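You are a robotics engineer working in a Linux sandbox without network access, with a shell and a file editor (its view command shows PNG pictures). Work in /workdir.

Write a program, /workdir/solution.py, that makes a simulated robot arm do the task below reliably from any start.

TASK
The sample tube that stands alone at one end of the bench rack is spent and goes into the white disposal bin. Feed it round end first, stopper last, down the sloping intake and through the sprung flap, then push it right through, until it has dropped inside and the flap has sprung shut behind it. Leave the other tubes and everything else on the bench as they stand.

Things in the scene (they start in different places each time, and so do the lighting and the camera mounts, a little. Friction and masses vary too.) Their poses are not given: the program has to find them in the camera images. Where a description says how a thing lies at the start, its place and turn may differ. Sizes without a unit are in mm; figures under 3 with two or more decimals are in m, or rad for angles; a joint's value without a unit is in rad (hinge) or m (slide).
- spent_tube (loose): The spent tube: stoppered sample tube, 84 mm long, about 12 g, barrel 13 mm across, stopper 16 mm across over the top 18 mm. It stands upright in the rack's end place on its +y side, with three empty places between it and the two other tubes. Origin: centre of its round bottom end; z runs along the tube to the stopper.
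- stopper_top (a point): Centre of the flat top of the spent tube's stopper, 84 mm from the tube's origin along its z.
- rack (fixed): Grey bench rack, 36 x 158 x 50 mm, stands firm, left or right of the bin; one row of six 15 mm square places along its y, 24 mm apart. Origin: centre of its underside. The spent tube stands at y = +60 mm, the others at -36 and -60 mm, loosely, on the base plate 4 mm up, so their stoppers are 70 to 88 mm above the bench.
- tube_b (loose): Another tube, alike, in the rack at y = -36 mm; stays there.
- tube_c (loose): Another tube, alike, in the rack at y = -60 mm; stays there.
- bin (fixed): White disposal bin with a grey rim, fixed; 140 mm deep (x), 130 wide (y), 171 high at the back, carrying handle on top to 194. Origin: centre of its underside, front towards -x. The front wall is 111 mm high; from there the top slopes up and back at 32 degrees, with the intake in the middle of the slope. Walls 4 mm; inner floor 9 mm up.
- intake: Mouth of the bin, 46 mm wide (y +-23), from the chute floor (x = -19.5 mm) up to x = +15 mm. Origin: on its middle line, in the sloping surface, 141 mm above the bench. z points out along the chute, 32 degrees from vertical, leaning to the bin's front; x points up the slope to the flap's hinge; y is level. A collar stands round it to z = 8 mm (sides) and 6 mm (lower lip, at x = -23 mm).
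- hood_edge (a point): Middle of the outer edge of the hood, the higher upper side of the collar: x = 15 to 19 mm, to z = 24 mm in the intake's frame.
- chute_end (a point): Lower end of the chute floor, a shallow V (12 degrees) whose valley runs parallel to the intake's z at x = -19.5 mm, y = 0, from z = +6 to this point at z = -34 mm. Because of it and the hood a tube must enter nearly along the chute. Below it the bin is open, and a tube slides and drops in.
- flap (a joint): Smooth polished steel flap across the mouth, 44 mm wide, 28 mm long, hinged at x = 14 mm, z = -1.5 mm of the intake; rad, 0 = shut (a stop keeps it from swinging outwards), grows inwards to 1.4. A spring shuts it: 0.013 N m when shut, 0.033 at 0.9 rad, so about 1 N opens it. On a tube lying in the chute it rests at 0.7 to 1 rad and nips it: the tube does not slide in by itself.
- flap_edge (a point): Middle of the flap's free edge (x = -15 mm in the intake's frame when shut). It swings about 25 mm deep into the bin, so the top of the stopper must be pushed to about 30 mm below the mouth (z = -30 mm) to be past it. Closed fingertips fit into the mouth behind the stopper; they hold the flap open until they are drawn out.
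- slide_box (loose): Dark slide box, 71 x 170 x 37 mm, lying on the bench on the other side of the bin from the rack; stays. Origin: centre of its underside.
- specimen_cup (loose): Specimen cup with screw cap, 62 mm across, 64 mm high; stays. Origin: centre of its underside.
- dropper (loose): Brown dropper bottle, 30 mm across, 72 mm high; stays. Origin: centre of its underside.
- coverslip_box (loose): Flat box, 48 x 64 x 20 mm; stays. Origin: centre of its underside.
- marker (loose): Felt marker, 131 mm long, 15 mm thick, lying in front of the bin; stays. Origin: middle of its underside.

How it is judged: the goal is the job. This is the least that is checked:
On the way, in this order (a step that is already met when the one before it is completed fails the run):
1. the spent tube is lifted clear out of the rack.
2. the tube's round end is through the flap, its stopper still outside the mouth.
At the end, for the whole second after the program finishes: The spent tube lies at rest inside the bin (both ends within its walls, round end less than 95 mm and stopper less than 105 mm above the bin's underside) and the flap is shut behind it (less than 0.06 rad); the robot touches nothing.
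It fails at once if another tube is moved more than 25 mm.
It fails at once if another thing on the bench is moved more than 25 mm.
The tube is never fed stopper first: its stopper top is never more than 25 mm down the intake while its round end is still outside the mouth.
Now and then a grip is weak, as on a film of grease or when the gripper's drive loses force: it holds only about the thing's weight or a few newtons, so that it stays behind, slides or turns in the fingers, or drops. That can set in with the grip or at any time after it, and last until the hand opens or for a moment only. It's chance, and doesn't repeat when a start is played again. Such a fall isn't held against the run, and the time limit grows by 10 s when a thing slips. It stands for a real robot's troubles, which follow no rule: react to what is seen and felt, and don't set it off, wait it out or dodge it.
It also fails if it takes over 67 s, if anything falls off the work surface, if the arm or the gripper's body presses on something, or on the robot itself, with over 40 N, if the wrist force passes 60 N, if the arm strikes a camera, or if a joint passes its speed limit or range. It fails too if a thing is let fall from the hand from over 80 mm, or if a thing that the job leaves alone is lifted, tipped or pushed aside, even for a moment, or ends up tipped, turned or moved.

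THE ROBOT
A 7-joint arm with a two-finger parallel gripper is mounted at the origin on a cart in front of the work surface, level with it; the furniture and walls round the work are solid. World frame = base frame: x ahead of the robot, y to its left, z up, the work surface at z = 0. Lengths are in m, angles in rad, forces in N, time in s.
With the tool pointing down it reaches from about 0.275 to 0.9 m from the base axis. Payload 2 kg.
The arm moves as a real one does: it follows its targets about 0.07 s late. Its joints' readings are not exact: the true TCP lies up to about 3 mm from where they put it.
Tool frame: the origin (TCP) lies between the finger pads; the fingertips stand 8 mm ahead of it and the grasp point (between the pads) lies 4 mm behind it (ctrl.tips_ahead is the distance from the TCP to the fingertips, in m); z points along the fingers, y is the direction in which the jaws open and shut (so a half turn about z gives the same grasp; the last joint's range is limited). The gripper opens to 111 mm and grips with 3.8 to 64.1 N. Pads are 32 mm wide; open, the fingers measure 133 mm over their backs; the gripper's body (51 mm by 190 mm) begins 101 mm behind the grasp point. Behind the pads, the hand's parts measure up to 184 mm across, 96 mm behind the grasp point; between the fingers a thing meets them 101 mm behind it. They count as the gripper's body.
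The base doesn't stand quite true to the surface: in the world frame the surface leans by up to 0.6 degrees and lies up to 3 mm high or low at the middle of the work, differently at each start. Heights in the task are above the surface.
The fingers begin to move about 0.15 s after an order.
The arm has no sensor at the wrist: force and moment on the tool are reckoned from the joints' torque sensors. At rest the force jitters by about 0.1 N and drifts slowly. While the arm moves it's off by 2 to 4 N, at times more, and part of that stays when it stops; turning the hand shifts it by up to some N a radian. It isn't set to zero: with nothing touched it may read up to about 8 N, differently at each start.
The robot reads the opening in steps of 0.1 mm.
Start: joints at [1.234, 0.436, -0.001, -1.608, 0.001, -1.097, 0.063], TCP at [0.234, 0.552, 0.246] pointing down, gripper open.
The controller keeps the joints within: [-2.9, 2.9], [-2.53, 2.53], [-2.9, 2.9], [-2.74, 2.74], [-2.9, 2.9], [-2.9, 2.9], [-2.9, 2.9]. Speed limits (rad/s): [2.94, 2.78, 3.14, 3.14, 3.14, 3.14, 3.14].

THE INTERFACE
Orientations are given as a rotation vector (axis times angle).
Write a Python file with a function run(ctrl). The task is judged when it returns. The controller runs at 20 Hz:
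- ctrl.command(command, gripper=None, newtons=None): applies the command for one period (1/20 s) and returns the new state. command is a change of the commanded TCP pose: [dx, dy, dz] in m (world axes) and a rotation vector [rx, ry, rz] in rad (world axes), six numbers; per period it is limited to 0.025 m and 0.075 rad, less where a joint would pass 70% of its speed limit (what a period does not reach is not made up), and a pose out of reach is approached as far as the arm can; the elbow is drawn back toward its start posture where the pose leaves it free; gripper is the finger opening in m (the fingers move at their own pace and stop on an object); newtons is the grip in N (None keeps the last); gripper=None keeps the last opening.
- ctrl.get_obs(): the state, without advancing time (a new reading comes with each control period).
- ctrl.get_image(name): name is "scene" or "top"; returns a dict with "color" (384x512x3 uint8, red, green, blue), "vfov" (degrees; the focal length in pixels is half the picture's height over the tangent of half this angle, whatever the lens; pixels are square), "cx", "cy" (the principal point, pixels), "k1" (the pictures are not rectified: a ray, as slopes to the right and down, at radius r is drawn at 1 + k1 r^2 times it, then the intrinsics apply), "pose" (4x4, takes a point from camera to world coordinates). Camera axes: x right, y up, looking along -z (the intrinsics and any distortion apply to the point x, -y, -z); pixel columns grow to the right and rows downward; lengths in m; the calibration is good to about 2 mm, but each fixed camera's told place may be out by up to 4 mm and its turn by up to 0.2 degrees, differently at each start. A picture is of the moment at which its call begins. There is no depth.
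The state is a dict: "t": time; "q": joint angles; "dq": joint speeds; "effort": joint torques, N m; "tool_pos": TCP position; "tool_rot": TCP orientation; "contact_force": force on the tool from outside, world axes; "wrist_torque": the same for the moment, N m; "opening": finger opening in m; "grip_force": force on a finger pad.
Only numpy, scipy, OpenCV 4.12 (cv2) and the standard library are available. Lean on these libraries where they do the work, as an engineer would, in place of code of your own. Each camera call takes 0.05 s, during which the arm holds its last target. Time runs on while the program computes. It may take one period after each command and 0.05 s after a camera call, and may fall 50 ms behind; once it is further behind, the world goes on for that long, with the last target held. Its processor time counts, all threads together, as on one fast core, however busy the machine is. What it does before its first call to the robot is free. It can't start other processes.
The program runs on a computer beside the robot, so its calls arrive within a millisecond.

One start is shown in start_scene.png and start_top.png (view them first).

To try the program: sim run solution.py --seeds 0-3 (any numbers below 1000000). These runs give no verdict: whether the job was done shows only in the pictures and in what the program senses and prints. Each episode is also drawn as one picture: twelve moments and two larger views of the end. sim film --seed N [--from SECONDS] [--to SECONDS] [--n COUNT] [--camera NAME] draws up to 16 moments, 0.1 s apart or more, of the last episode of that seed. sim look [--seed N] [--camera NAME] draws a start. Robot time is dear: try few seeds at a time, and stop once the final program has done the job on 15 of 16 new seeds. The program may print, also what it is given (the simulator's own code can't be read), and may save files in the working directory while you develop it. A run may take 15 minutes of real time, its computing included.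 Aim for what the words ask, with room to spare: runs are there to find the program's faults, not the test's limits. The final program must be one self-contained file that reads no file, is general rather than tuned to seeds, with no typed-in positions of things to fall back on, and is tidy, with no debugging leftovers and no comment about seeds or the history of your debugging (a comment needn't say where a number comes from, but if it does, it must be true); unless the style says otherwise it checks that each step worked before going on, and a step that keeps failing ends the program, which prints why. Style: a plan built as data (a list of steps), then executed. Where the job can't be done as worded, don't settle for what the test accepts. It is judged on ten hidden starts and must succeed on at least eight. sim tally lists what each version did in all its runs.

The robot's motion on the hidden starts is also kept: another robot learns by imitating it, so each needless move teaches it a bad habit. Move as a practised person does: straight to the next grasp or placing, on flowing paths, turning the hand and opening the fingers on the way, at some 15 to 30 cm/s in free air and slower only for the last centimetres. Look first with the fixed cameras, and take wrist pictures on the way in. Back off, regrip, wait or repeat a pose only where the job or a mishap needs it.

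View /workdir/start_scene.png

View /workdir/start_top.png

```bash
cd /workdir; ls -la; sim --help; sim run --help; sim film --help; sim look --help; python3 -V; nproc; python3 -c "import matplotlib; print(matplotlib.__version__)"
```

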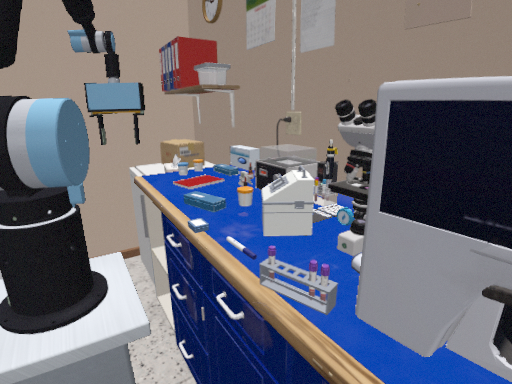

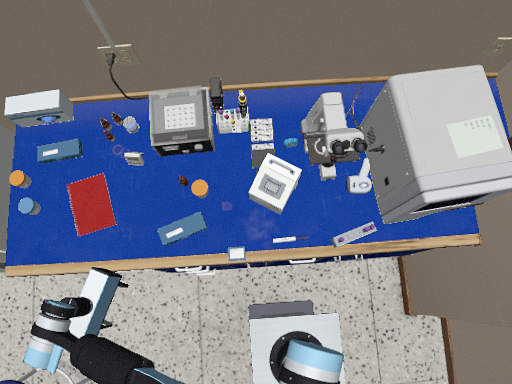

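```text
total 680
drwxr-xr-x  3 agent agent   4096 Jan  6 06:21 .
drwxr-xr-x 23 root  root    4096 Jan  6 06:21 ..
drwxr-xr-x  2 agent agent   4096 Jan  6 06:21 pics
-rw-r--r--  1 agent agent 332788 Jan  1  1970 start_scene.png
-rw-r--r--  1 agent agent 345264 Jan  1  1970 start_top.png
usage: sim [-h] {run,look,film,tally} ...

positional arguments:
  {run,look,film,tally}

options:
  -h, --help            show this help message and exit
usage: sim run [-h] [--seeds SEEDS] [--film] program

positional arguments:
  program

options:
  -h, --help     show this help message and exit
  --seeds SEEDS
  --film
usage: sim film [-h] [--seed SEED] [--from START] [--to STOP] [--n N]
                [--camera CAMERA]

options:
  -h, --help       show this help message and exit
  --seed SEED
  --from START
  --to STOP
  --n N
  --camera CAMERA
usage: sim look [-h] [--seed SEED] [--camera CAMERA]

options:
  -h, --help       show this help message and exit
  --seed SEED
  --camera CAMERA
Python 3.13.15
4
Traceback (most recent call last):
  File "<string>", line 1, in <module>
    import matplotlib; print(matplotlib.__version__)
    ^^^^^^^^^^^^^^^^^
ModuleNotFoundError: No module named 'matplotlib'
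```

View /workdir/pics/look_1.png

```bash
cd /workdir; ls pics; cat > grab.py <<'E'
import numpy as np, pickle, os, time
def run(ctrl):
    o=ctrl.get_obs()
    d={'obs':o}
    for n in ('scene','top'):
        d[n]=ctrl.get_image(n)
    d['scene2']=ctrl.get_image('scene')
    d['top2']=ctrl.get_image('top')
    f='/workdir/data/s_%d.pkl'%(os.getpid())
    print(f)
    pickle.dump(d,open(f,'wb'))
E
time sim run grab.py --seeds 2-13; ls data
```

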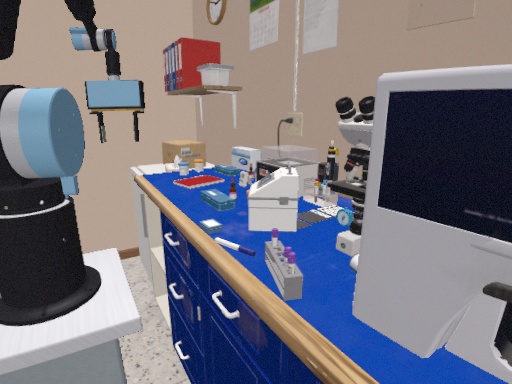

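```text
look_1.png
seed 2: ran (1.5 s)
  peaks (forces smoothed over 0.04 s; joint_speed as a share of its limit): {'wrist_N': 0.02, 'joint_speed': 0.0}
  printed:
    /workdir/data/s_933.pkl
seed 3: ran (1.5 s)
  peaks (forces smoothed over 0.04 s; joint_speed as a share of its limit): {'wrist_N': 0.02, 'joint_speed': 0.0}
  printed:
    /workdir/data/s_931.pkl
seed 4: ran (1.5 s)
  peaks (forces smoothed over 0.04 s; joint_speed as a share of its limit): {'wrist_N': 0.03, 'joint_speed': 0.0}
  printed:
    /workdir/data/s_935.pkl
seed 5: ran (1.5 s)
  peaks (forces smoothed over 0.04 s; joint_speed as a share of its limit): {'wrist_N': 0.02, 'joint_speed': 0.0}
  printed:
    /workdir/data/s_934.pkl
seed 6: ran (1.5 s)
  peaks (forces smoothed over 0.04 s; joint_speed as a share of its limit): {'wrist_N': 0.02, 'joint_speed': 0.0}
  printed:
    /workdir/data/s_964.pkl
seed 7: ran (1.5 s)
  peaks (forces smoothed over 0.04 s; joint_speed as a share of its limit): {'wrist_N': 0.02, 'joint_speed': 0.0}
  printed:
    /workdir/data/s_967.pkl
seed 8: ran (1.5 s)
  peaks (forces smoothed over 0.04 s; joint_speed as a share of its limit): {'wrist_N': 0.03, 'joint_speed': 0.0}
  printed:
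    /workdir/data/s_970.pkl
seed 9: ran (1.5 s)
  peaks (forces smoothed over 0.04 s; joint_speed as a share of its limit): {'wrist_N': 0.03, 'joint_speed': 0.0}
  printed:
    /workdir/data/s_973.pkl
seed 10: ran (1.5 s)
  peaks (forces smoothed over 0.04 s; joint_speed as a share of its limit): {'wrist_N': 0.02, 'joint_speed': 0.0}
  printed:
    /workdir/data/s_996.pkl
seed 11: ran (1.5 s)
  peaks (forces smoothed over 0.04 s; joint_speed as a share of its limit): {'wrist_N': 0.02, 'joint_speed': 0.0}
  printed:
    /workdir/data/s_999.pkl
seed 12: ran (1.5 s)
  peaks (forces smoothed over 0.04 s; joint_speed as a share of its limit): {'wrist_N': 0.02, 'joint_speed': 0.0}
  printed:
    /workdir/data/s_1002.pkl
seed 13: ran (1.5 s)
  peaks (forces smoothed over 0.04 s; joint_speed as a share of its limit): {'wrist_N': 0.02, 'joint_speed': 0.0}
  printed:
    /workdir/data/s_1005.pkl
12 run
s0_878.pkl
s1_879.pkl
s_1002.pkl
s_1005.pkl
s_931.pkl
s_933.pkl
s_934.pkl
s_935.pkl
s_964.pkl
s_967.pkl
s_970.pkl
s_973.pkl
s_996.pkl
s_999.pkl

real	0m50.495s
user	0m0.087s
sys	0m0.019s
```

```bash
cd /workdir/data; i=0; for p in s0_878 s1_879 s_933 s_931 s_935 s_934 s_964 s_967 s_970 s_973 s_996 s_999 s_1002 s_1005; do mv $p.pkl $i.pkl; i=$((i+1)); done; cd ..; cat > m.py <<'E'
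import pickle,cv2,numpy as np
D=[pickle.load(open(f'data/{i}.pkl','rb')) for i in range(14)]
def mont(ims,n):
    while len(ims)%n: ims.append(ims[0]*0)
    return np.vstack([np.hstack(ims[i:i+n]) for i in range(0,len(ims),n)])
cv2.imwrite('pics/a.png',mont([cv2.resize(d['top']['color'][130:280,130:410,::-1],None,fx=2,fy=2,interpolation=cv2.INTER_CUBIC) for d in D],3))
cv2.imwrite('pics/b.png',mont([cv2.resize(d['scene']['color'][140:330,160:370,::-1],None,fx=2,fy=2,interpolation=cv2.INTER_CUBIC) for d in D],4))
for d in D: print(d['scene']['pose'][:3,3],d['top']['pose'][:3,3], np.abs(d['scene']['color'].astype(int)-d['scene2']['color']).mean())
E
python3 m.py
```

View /workdir/pics/a.png

View /workdir/pics/b.png

```text
[ 0.0966293  -0.61909514  0.32814029] [0.28096626 0.12971349 1.40811474] 1.8597157796223958
[ 0.11466098 -0.59927299  0.33796924] [0.2945932  0.1268737  1.40446309] 2.1173502604166665
[ 0.09195626 -0.62150401  0.33352504] [0.26497722 0.10962578 1.42792005] 2.2053375244140625
[ 0.0980884  -0.60891996  0.33523566] [0.26885883 0.11489274 1.41928287] 2.241207546657986
[ 0.10973742 -0.59524365  0.36053463] [0.2926807  0.12806631 1.40433785] 2.152433607313368
[ 0.10068892 -0.59331703  0.32590582] [0.25747383 0.11323174 1.42981761] 2.463265313042535
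[ 0.11625624 -0.59104498  0.36010182] [0.27616334 0.10460918 1.43080303] 2.2489810519748263
[ 0.08238205 -0.61494146  0.32231054] [0.27764838 0.12604063 1.39773039] 2.0343187120225696
[ 0.0814579  -0.6010752   0.35383997] [0.26243755 0.13438326 1.42054638] 2.0758429633246527
[ 0.0971897  -0.58530478  0.3352733 ] [0.26237057 0.1245813  1.42881478] 2.313564724392361
[ 0.08567979 -0.5991697   0.33089157] [0.28075306 0.11717998 1.43578699] 1.88909912109375
[ 0.08288375 -0.59290719  0.34975764] [0.25511397 0.12829475 1.39567189] 2.3852132161458335
[ 0.11027487 -0.60169216  0.34808424] [0.25533686 0.12353459 1.43038018] 2.3076104058159723
[ 0.10496091 -0.60327828  0.33335809] [0.29148436 0.10582954 1.40887839] 2.442255655924479
```

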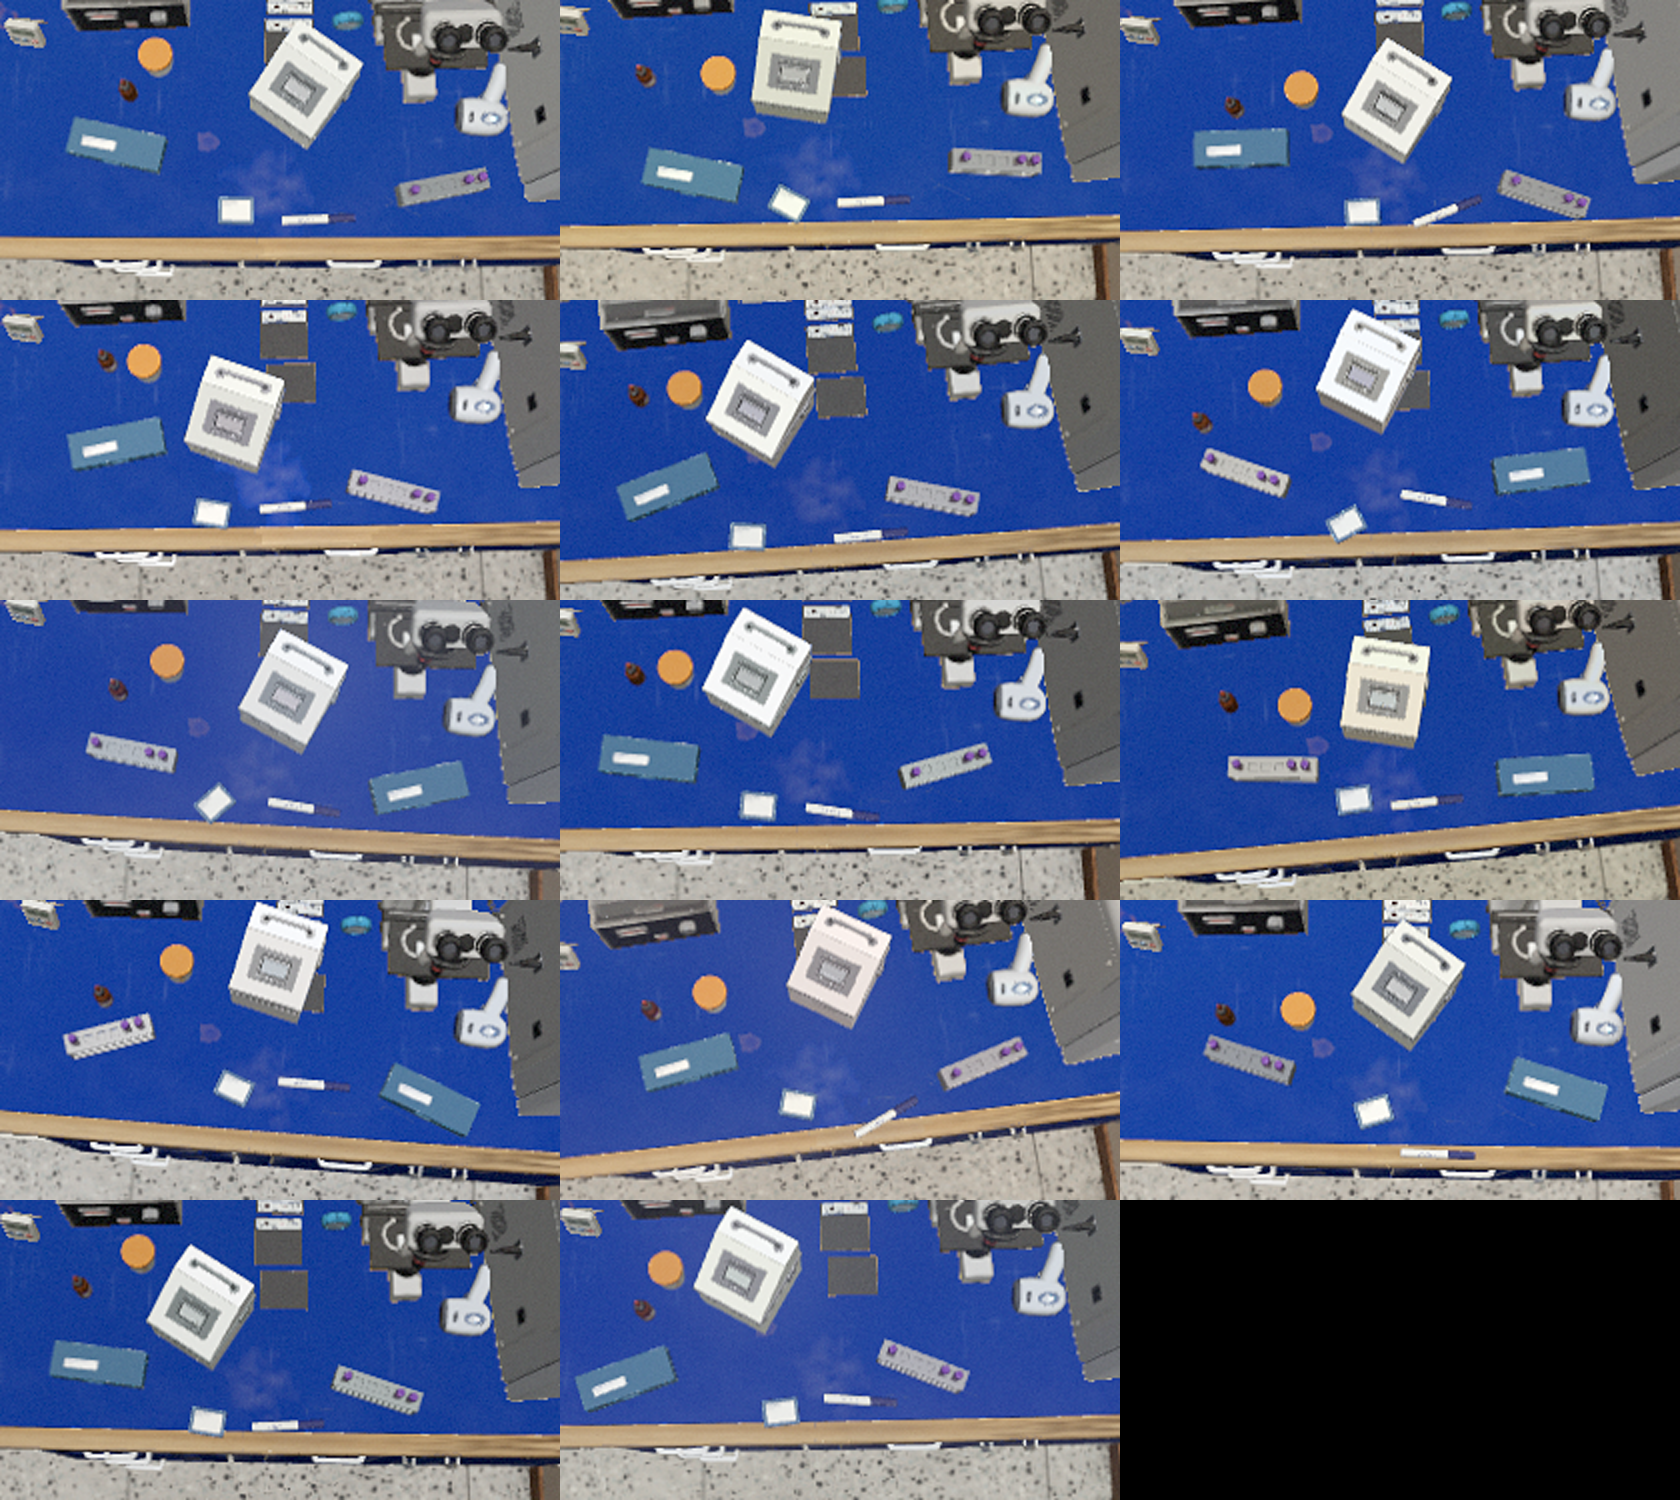

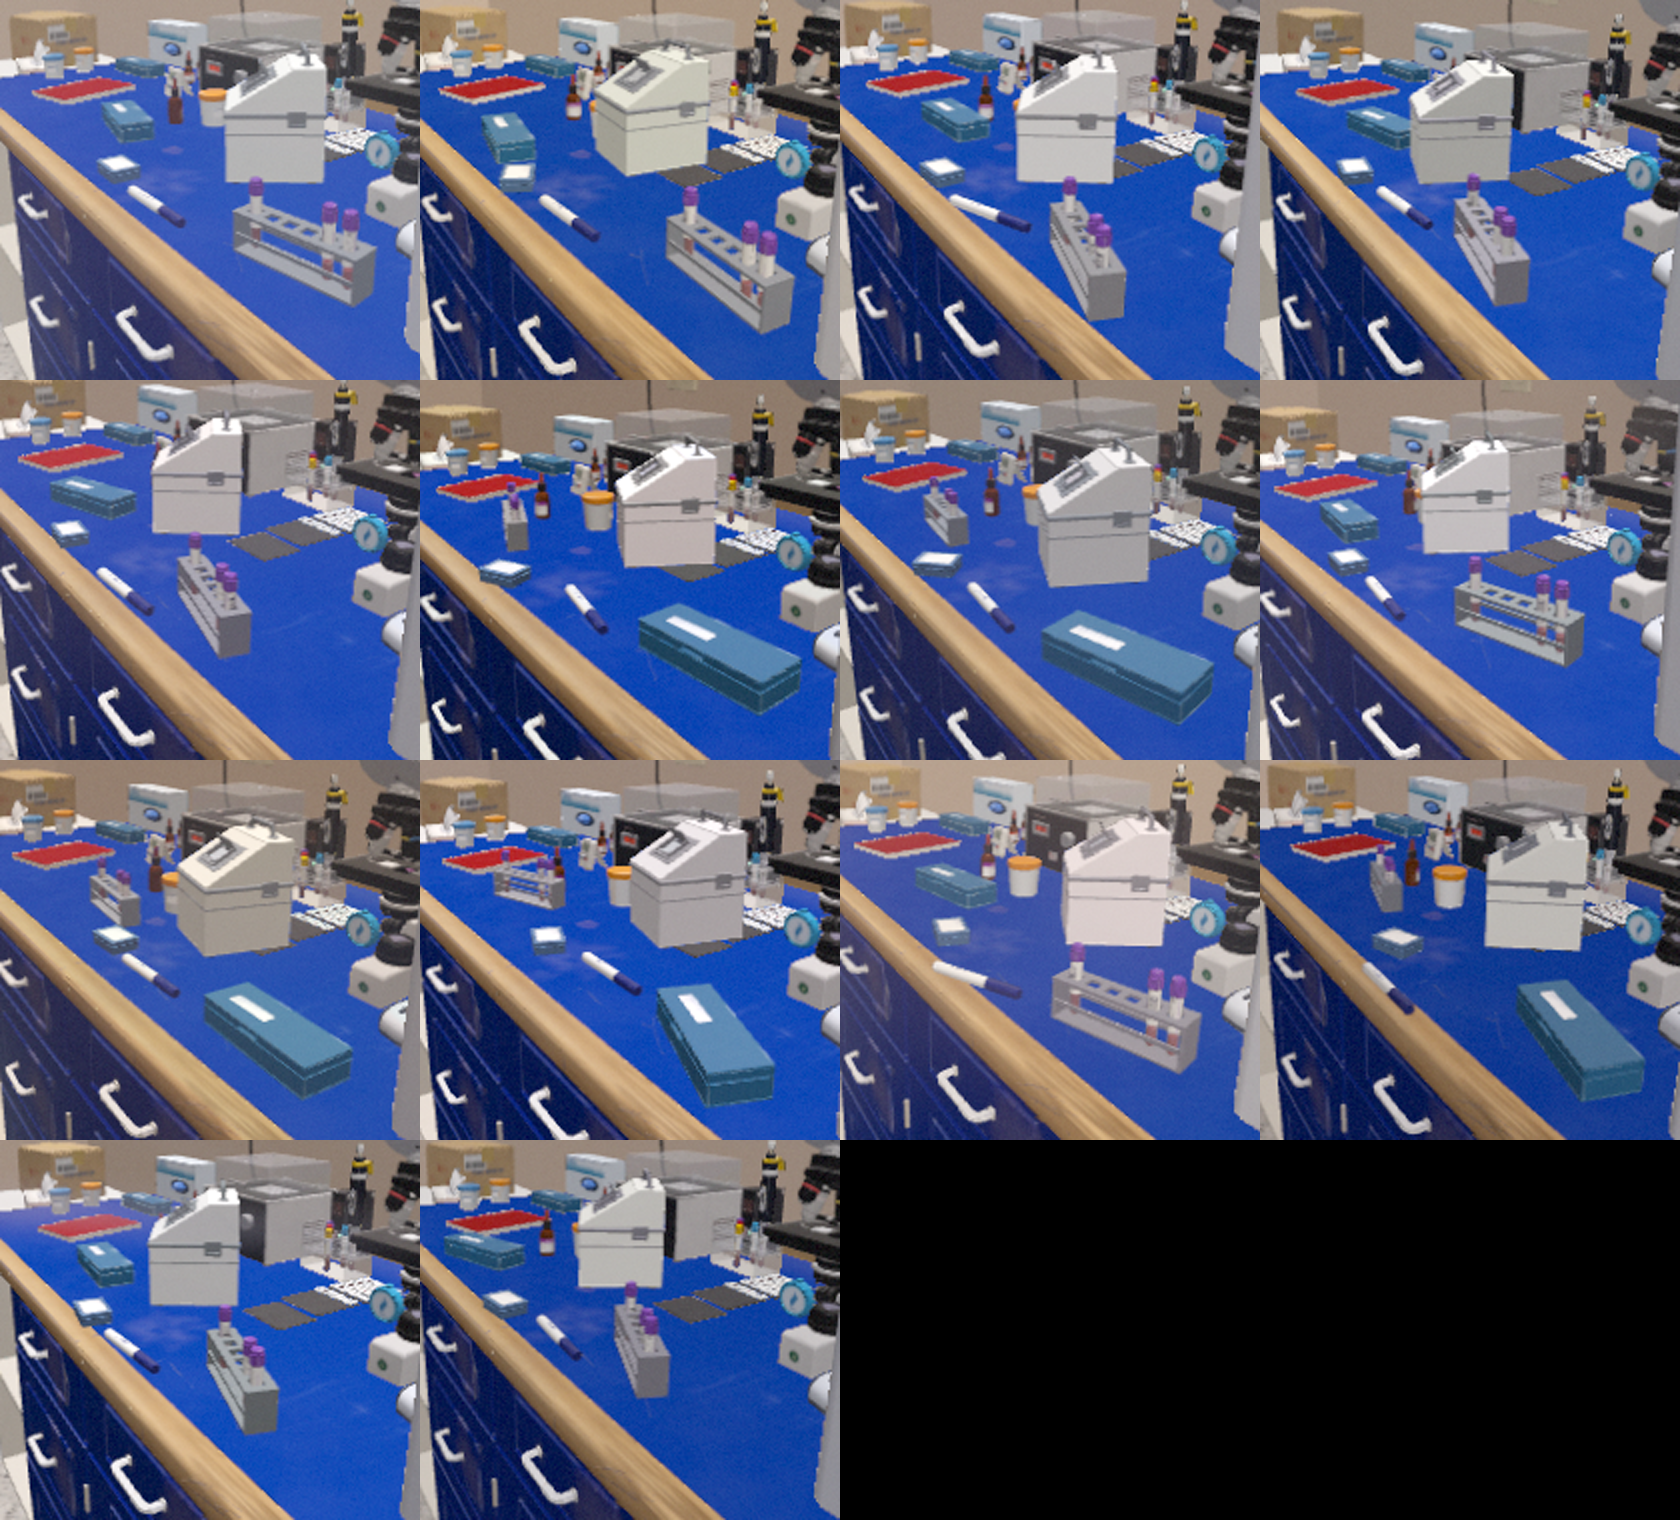

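```bash
cd /workdir; cat > ex1.py <<'E'
import numpy as np, pickle
from scipy.spatial.transform import Rotation as Rot
def down(yaw):
    y=np.array([np.cos(yaw),np.sin(yaw),0]); z=np.array([0,0,-1.]); return Rot.from_matrix(np.c_[np.cross(y,z),y,z])
def run(ctrl):
    o=ctrl.get_obs(); S={'p':o['tool_pos'].copy(),'R':Rot.from_rotvec(o['tool_rot'])}
    log=[];shots=[]
    def go(p,R,T,g=None):
        p=np.array(p);p0,R0=S['p'].copy(),S['R'];n=int(T*20);w=(R*R0.inv()).as_rotvec()
        for i in range(1,n+1):
            s=i/n;s=s**3*(10-15*s+6*s*s)
            pp=p0+s*(p-p0);RR=Rot.from_rotvec(w*s)*R0
            o=ctrl.command(np.r_[pp-S['p'],(RR*S['R'].inv()).as_rotvec()],gripper=g)
            S['p'],S['R']=pp,RR;log.append((pp,RR.as_rotvec(),o))
    def shot():
        go(S['p'],S['R'],0.4)
        o=ctrl.get_obs();shots.append({'obs':o,'scene':ctrl.get_image('scene'),'top':ctrl.get_image('top')})
        print(o['t'],(o['tool_pos']-S['p']).round(4),o['q'].round(2),o['opening'],o['contact_force'].round(1))
    shot()
    go([0.42,0.15,0.25],down(-0.4),2.5,0.04);shot()
    go([0.40,-0.18,0.20],down(-0.4),2.0,0.04);shot()
    go([0.25,-0.36,0.24],down(-0.55),2.0,0.04);shot()
    go([0.25,-0.36,0.24],down(-0.55),1.0,0.0);shot()
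    go([0.25,-0.36,0.24],down(-0.55-np.pi/2),2.5,0.0);shot()
    go([0.25,-0.36,0.24],down(-0.55-np.pi/4),1.5,0.06);shot()
    pickle.dump((log,shots),open('/workdir/data/ex1.pkl','wb'))
E
sim run ex1.py --seeds 0 --film; ls pics
python3 - <<'E'
import pickle,cv2,numpy as np
log,sh=pickle.load(open('/workdir/data/ex1.pkl','rb'))
cv2.imwrite('/workdir/pics/a.png',np.vstack([np.hstack([s['scene']['color'][:,:,::-1] for s in sh[1:4]]),np.hstack([s['top']['color'][:,:,::-1] for s in sh[1:4]]),np.hstack([s['scene']['color'][:,:,::-1] for s in sh[4:7]])]))
E
```

View /workdir/pics/a.png

```text
seed 0: ran (16.3 s)
  peaks (forces smoothed over 0.04 s; joint_speed as a share of its limit): {'wrist_N': 0.73, 'joint_speed': 0.37}
  printed:
    0.4 [0. 0. 0.] [ 1.23  0.44 -0.   -1.61  0.   -1.1   0.06] 0.11114199999999999 [ 2.2  3.  -4.8]
    3.4 [0.0003 0.0008 0.0007] [ 0.61  0.22 -0.21 -1.93  0.06 -1.   -0.8 ] 0.040015999999999996 [ 2.1  3.1 -5.7]
    5.9 [0.0005 0.0007 0.0008] [-0.1   0.28 -0.28 -2.    0.1  -0.87 -1.61] 0.040015999999999996 [ 1.4  3.3 -5.4]
    8.4 [0.0004 0.0006 0.0008] [-0.63  0.23 -0.29 -1.95  0.08 -0.97 -1.98] 0.040015999999999996 [ 3.8  3.8 -5.3]
    9.9 [0.0002 0.0004 0.0007] [-0.68  0.22 -0.22 -1.96  0.06 -0.97 -1.96] 0.000488 [ 3.5  3.7 -5.2]
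    12.9 [0.0002 0.0004 0.0007] [-0.61  0.24 -0.31 -1.95  0.09 -0.97 -0.41] 0.000488 [ 7.8 -6.  -5.3]
    14.9 [0.0003 0.0005 0.0007] [-0.76  0.2  -0.14 -1.98  0.03 -0.97 -1.15] 0.060024 [ 6.7 -1.2 -5.2]
seed 0 drawn, picture: /workdir/pics/film_15_0.png
1 run
a.png
b.png
film_15_0.png
look_1.png
```

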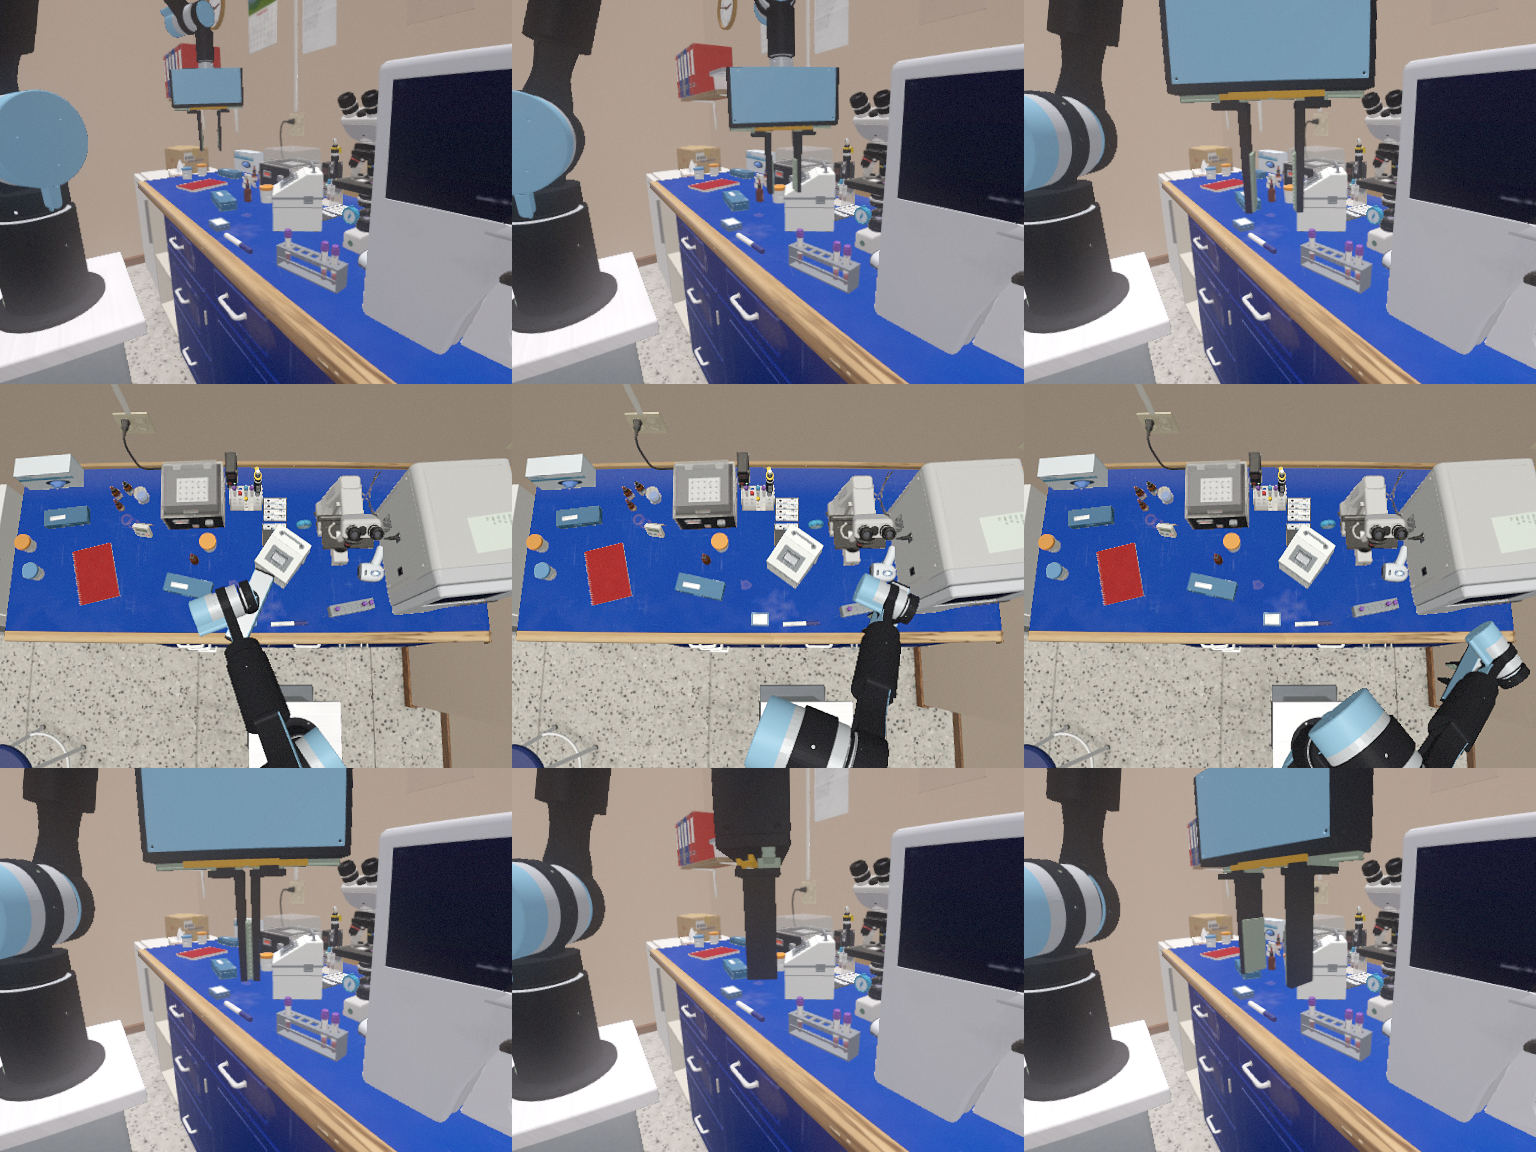

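```bash
cd /workdir; cat > cam.py <<'E'
import numpy as np, cv2
from scipy.spatial.transform import Rotation as Rot
def proj(im,P):
    T=im['pose'];c=(np.asarray(P)-T[:3,3])@T[:3,:3];f=192/np.tan(np.radians(im['vfov'])/2)
    s=np.stack([c[...,0],-c[...,1]],-1)/-c[...,2:];s=s*(1+im['k1']*(s*s).sum(-1,keepdims=True))
    return s*f+[im['cx'],im['cy']]
def ray(im,uv):
    T=im['pose'];f=192/np.tan(np.radians(im['vfov'])/2);d=(np.asarray(uv,float)-[im['cx'],im['cy']])/f;s=d
    for _ in range(8): s=d/(1+im['k1']*(s*s).sum(-1,keepdims=True))
    return np.stack([s[...,0],-s[...,1],-np.ones(s.shape[:-1])],-1)@T[:3,:3].T
def hit(im,uv,z):
    r=ray(im,uv);o=im['pose'][:3,3];return o+r*((z-o[2])/r[...,2:])
def warp(im,o,u,v,ru,rv,res):
    a,b=np.meshgrid(np.arange(ru[0],ru[1],res),np.arange(rv[0],rv[1],res))
    uv=proj(im,o+a[...,None]*u+b[...,None]*v).astype(np.float32)
    return cv2.remap(im['color'],uv[...,0],uv[...,1],cv2.INTER_CUBIC)[:,:,::-1].copy()
def mont(ims,n):
    ims=list(ims)
    while len(ims)%n: ims.append(ims[0]*0)
    return np.vstack([np.hstack(ims[i:i+n]) for i in range(0,len(ims),n)])
E
python3 - <<'E'
from cam import *
import pickle
log,sh=pickle.load(open('/workdir/data/ex1.pkl','rb'))
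ims=[]
for s in sh[3:6]:
    R=Rot.from_rotvec(s['obs']['tool_rot']).as_matrix();p=s['obs']['tool_pos']
    c=s['scene']['pose'][:3,3]-p; ct=R.T@c;print(ct)
    if abs(ct[0])>abs(ct[1]): w=warp(s['scene'],p+R[:,0]*0.016*np.sign(ct[0]),R[:,1],R[:,2],(-.11,.11),(-.24,.03),.0004)
    else: w=warp(s['scene'],p+R[:,1]*0.011*np.sign(ct[1]),R[:,0],R[:,2],(-.11,.11),(-.24,.03),.0004)
    for k in range(0,550,25): cv2.line(w,(k,0),(k,8),(0,0,255))
    for k in range(0,675,25): cv2.line(w,(0,k),(8,k),(0,0,255))
    cv2.drawMarker(w,(275,600),(0,0,255))
    ims.append(w)
cv2.imwrite('pics/a.png',np.hstack(ims))
D=pickle.load(open('data/0.pkl','rb'))
w=warp(D['top'],np.zeros(3),np.array([0,-1,0]),np.array([-1,0,0]),(-.7,.7),(-1.0,-.2),.001)
cv2.imwrite('pics/b.png',w)
for pp,r,o in log[8:70:3]: print(round(o['t'],2),(o['tool_pos']-pp).round(4),o['contact_force'].round(1),round(o['opening'],4))
E
```

View /workdir/pics/a.png

View /workdir/pics/b.png

View /workdir/pics/film_15_0.png

```text
[-0.30165553  0.00443407 -0.0878667 ]
[-0.30139871  0.00469807 -0.08787793]
[ 0.00492944  0.30151388 -0.08741907]
0.55 [-0.  0.  0.] [ 2.1  2.8 -4.9] 0.1111
0.7 [-0.0009  0.0017 -0.0001] [ 1.9  3.2 -4.9] 0.1049
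0.85 [-0.0026  0.0046 -0.0005] [ 2.1  4.  -4.6] 0.0656
1.0 [-0.0035  0.0075  0.    ] [ 2.3  4.3 -5.4] 0.0414
1.15 [-0.0047  0.0106  0.0005] [ 1.9  4.  -5.7] 0.04
1.3 [-0.006   0.0135  0.0007] [ 1.   3.7 -4.3] 0.04
1.45 [-0.0072  0.016   0.0008] [ 1.8  4.2 -5.4] 0.04
1.6 [-0.0081  0.0177  0.001 ] [ 1.7  4.9 -5.8] 0.04
1.75 [-0.0085  0.0183  0.0012] [ 2.2  4.4 -6.6] 0.04
1.9 [-0.0084  0.0178  0.0014] [ 2.2  3.5 -5.7] 0.04
2.05 [-0.0077  0.0162  0.0015] [ 2.3  3.8 -6.1] 0.04
2.2 [-0.0066  0.0136  0.0015] [ 1.3  4.1 -5.6] 0.04
2.35 [-0.0052  0.0103  0.0014] [ 2.   2.9 -6.5] 0.04
2.5 [-0.004   0.0064  0.0015] [ 1.9  2.9 -6.5] 0.04
2.65 [-0.0023  0.0031  0.0015] [ 2.8  3.  -5.7] 0.04
2.8 [-0.0007  0.001   0.0012] [ 2.   3.2 -5.8] 0.04
2.95 [-0.0001  0.0002  0.0007] [ 1.9  3.2 -5.5] 0.04
3.1 [0.0002 0.0012 0.0004] [ 2.3  3.5 -5.7] 0.04
3.25 [0.0005 0.0013 0.0005] [ 2.4  3.1 -5.6] 0.04
3.4 [0.0003 0.0008 0.0007] [ 2.1  3.1 -5.7] 0.04
3.65 [0.0002 0.0014 0.0008] [ 2.   3.6 -5.8] 0.04
```

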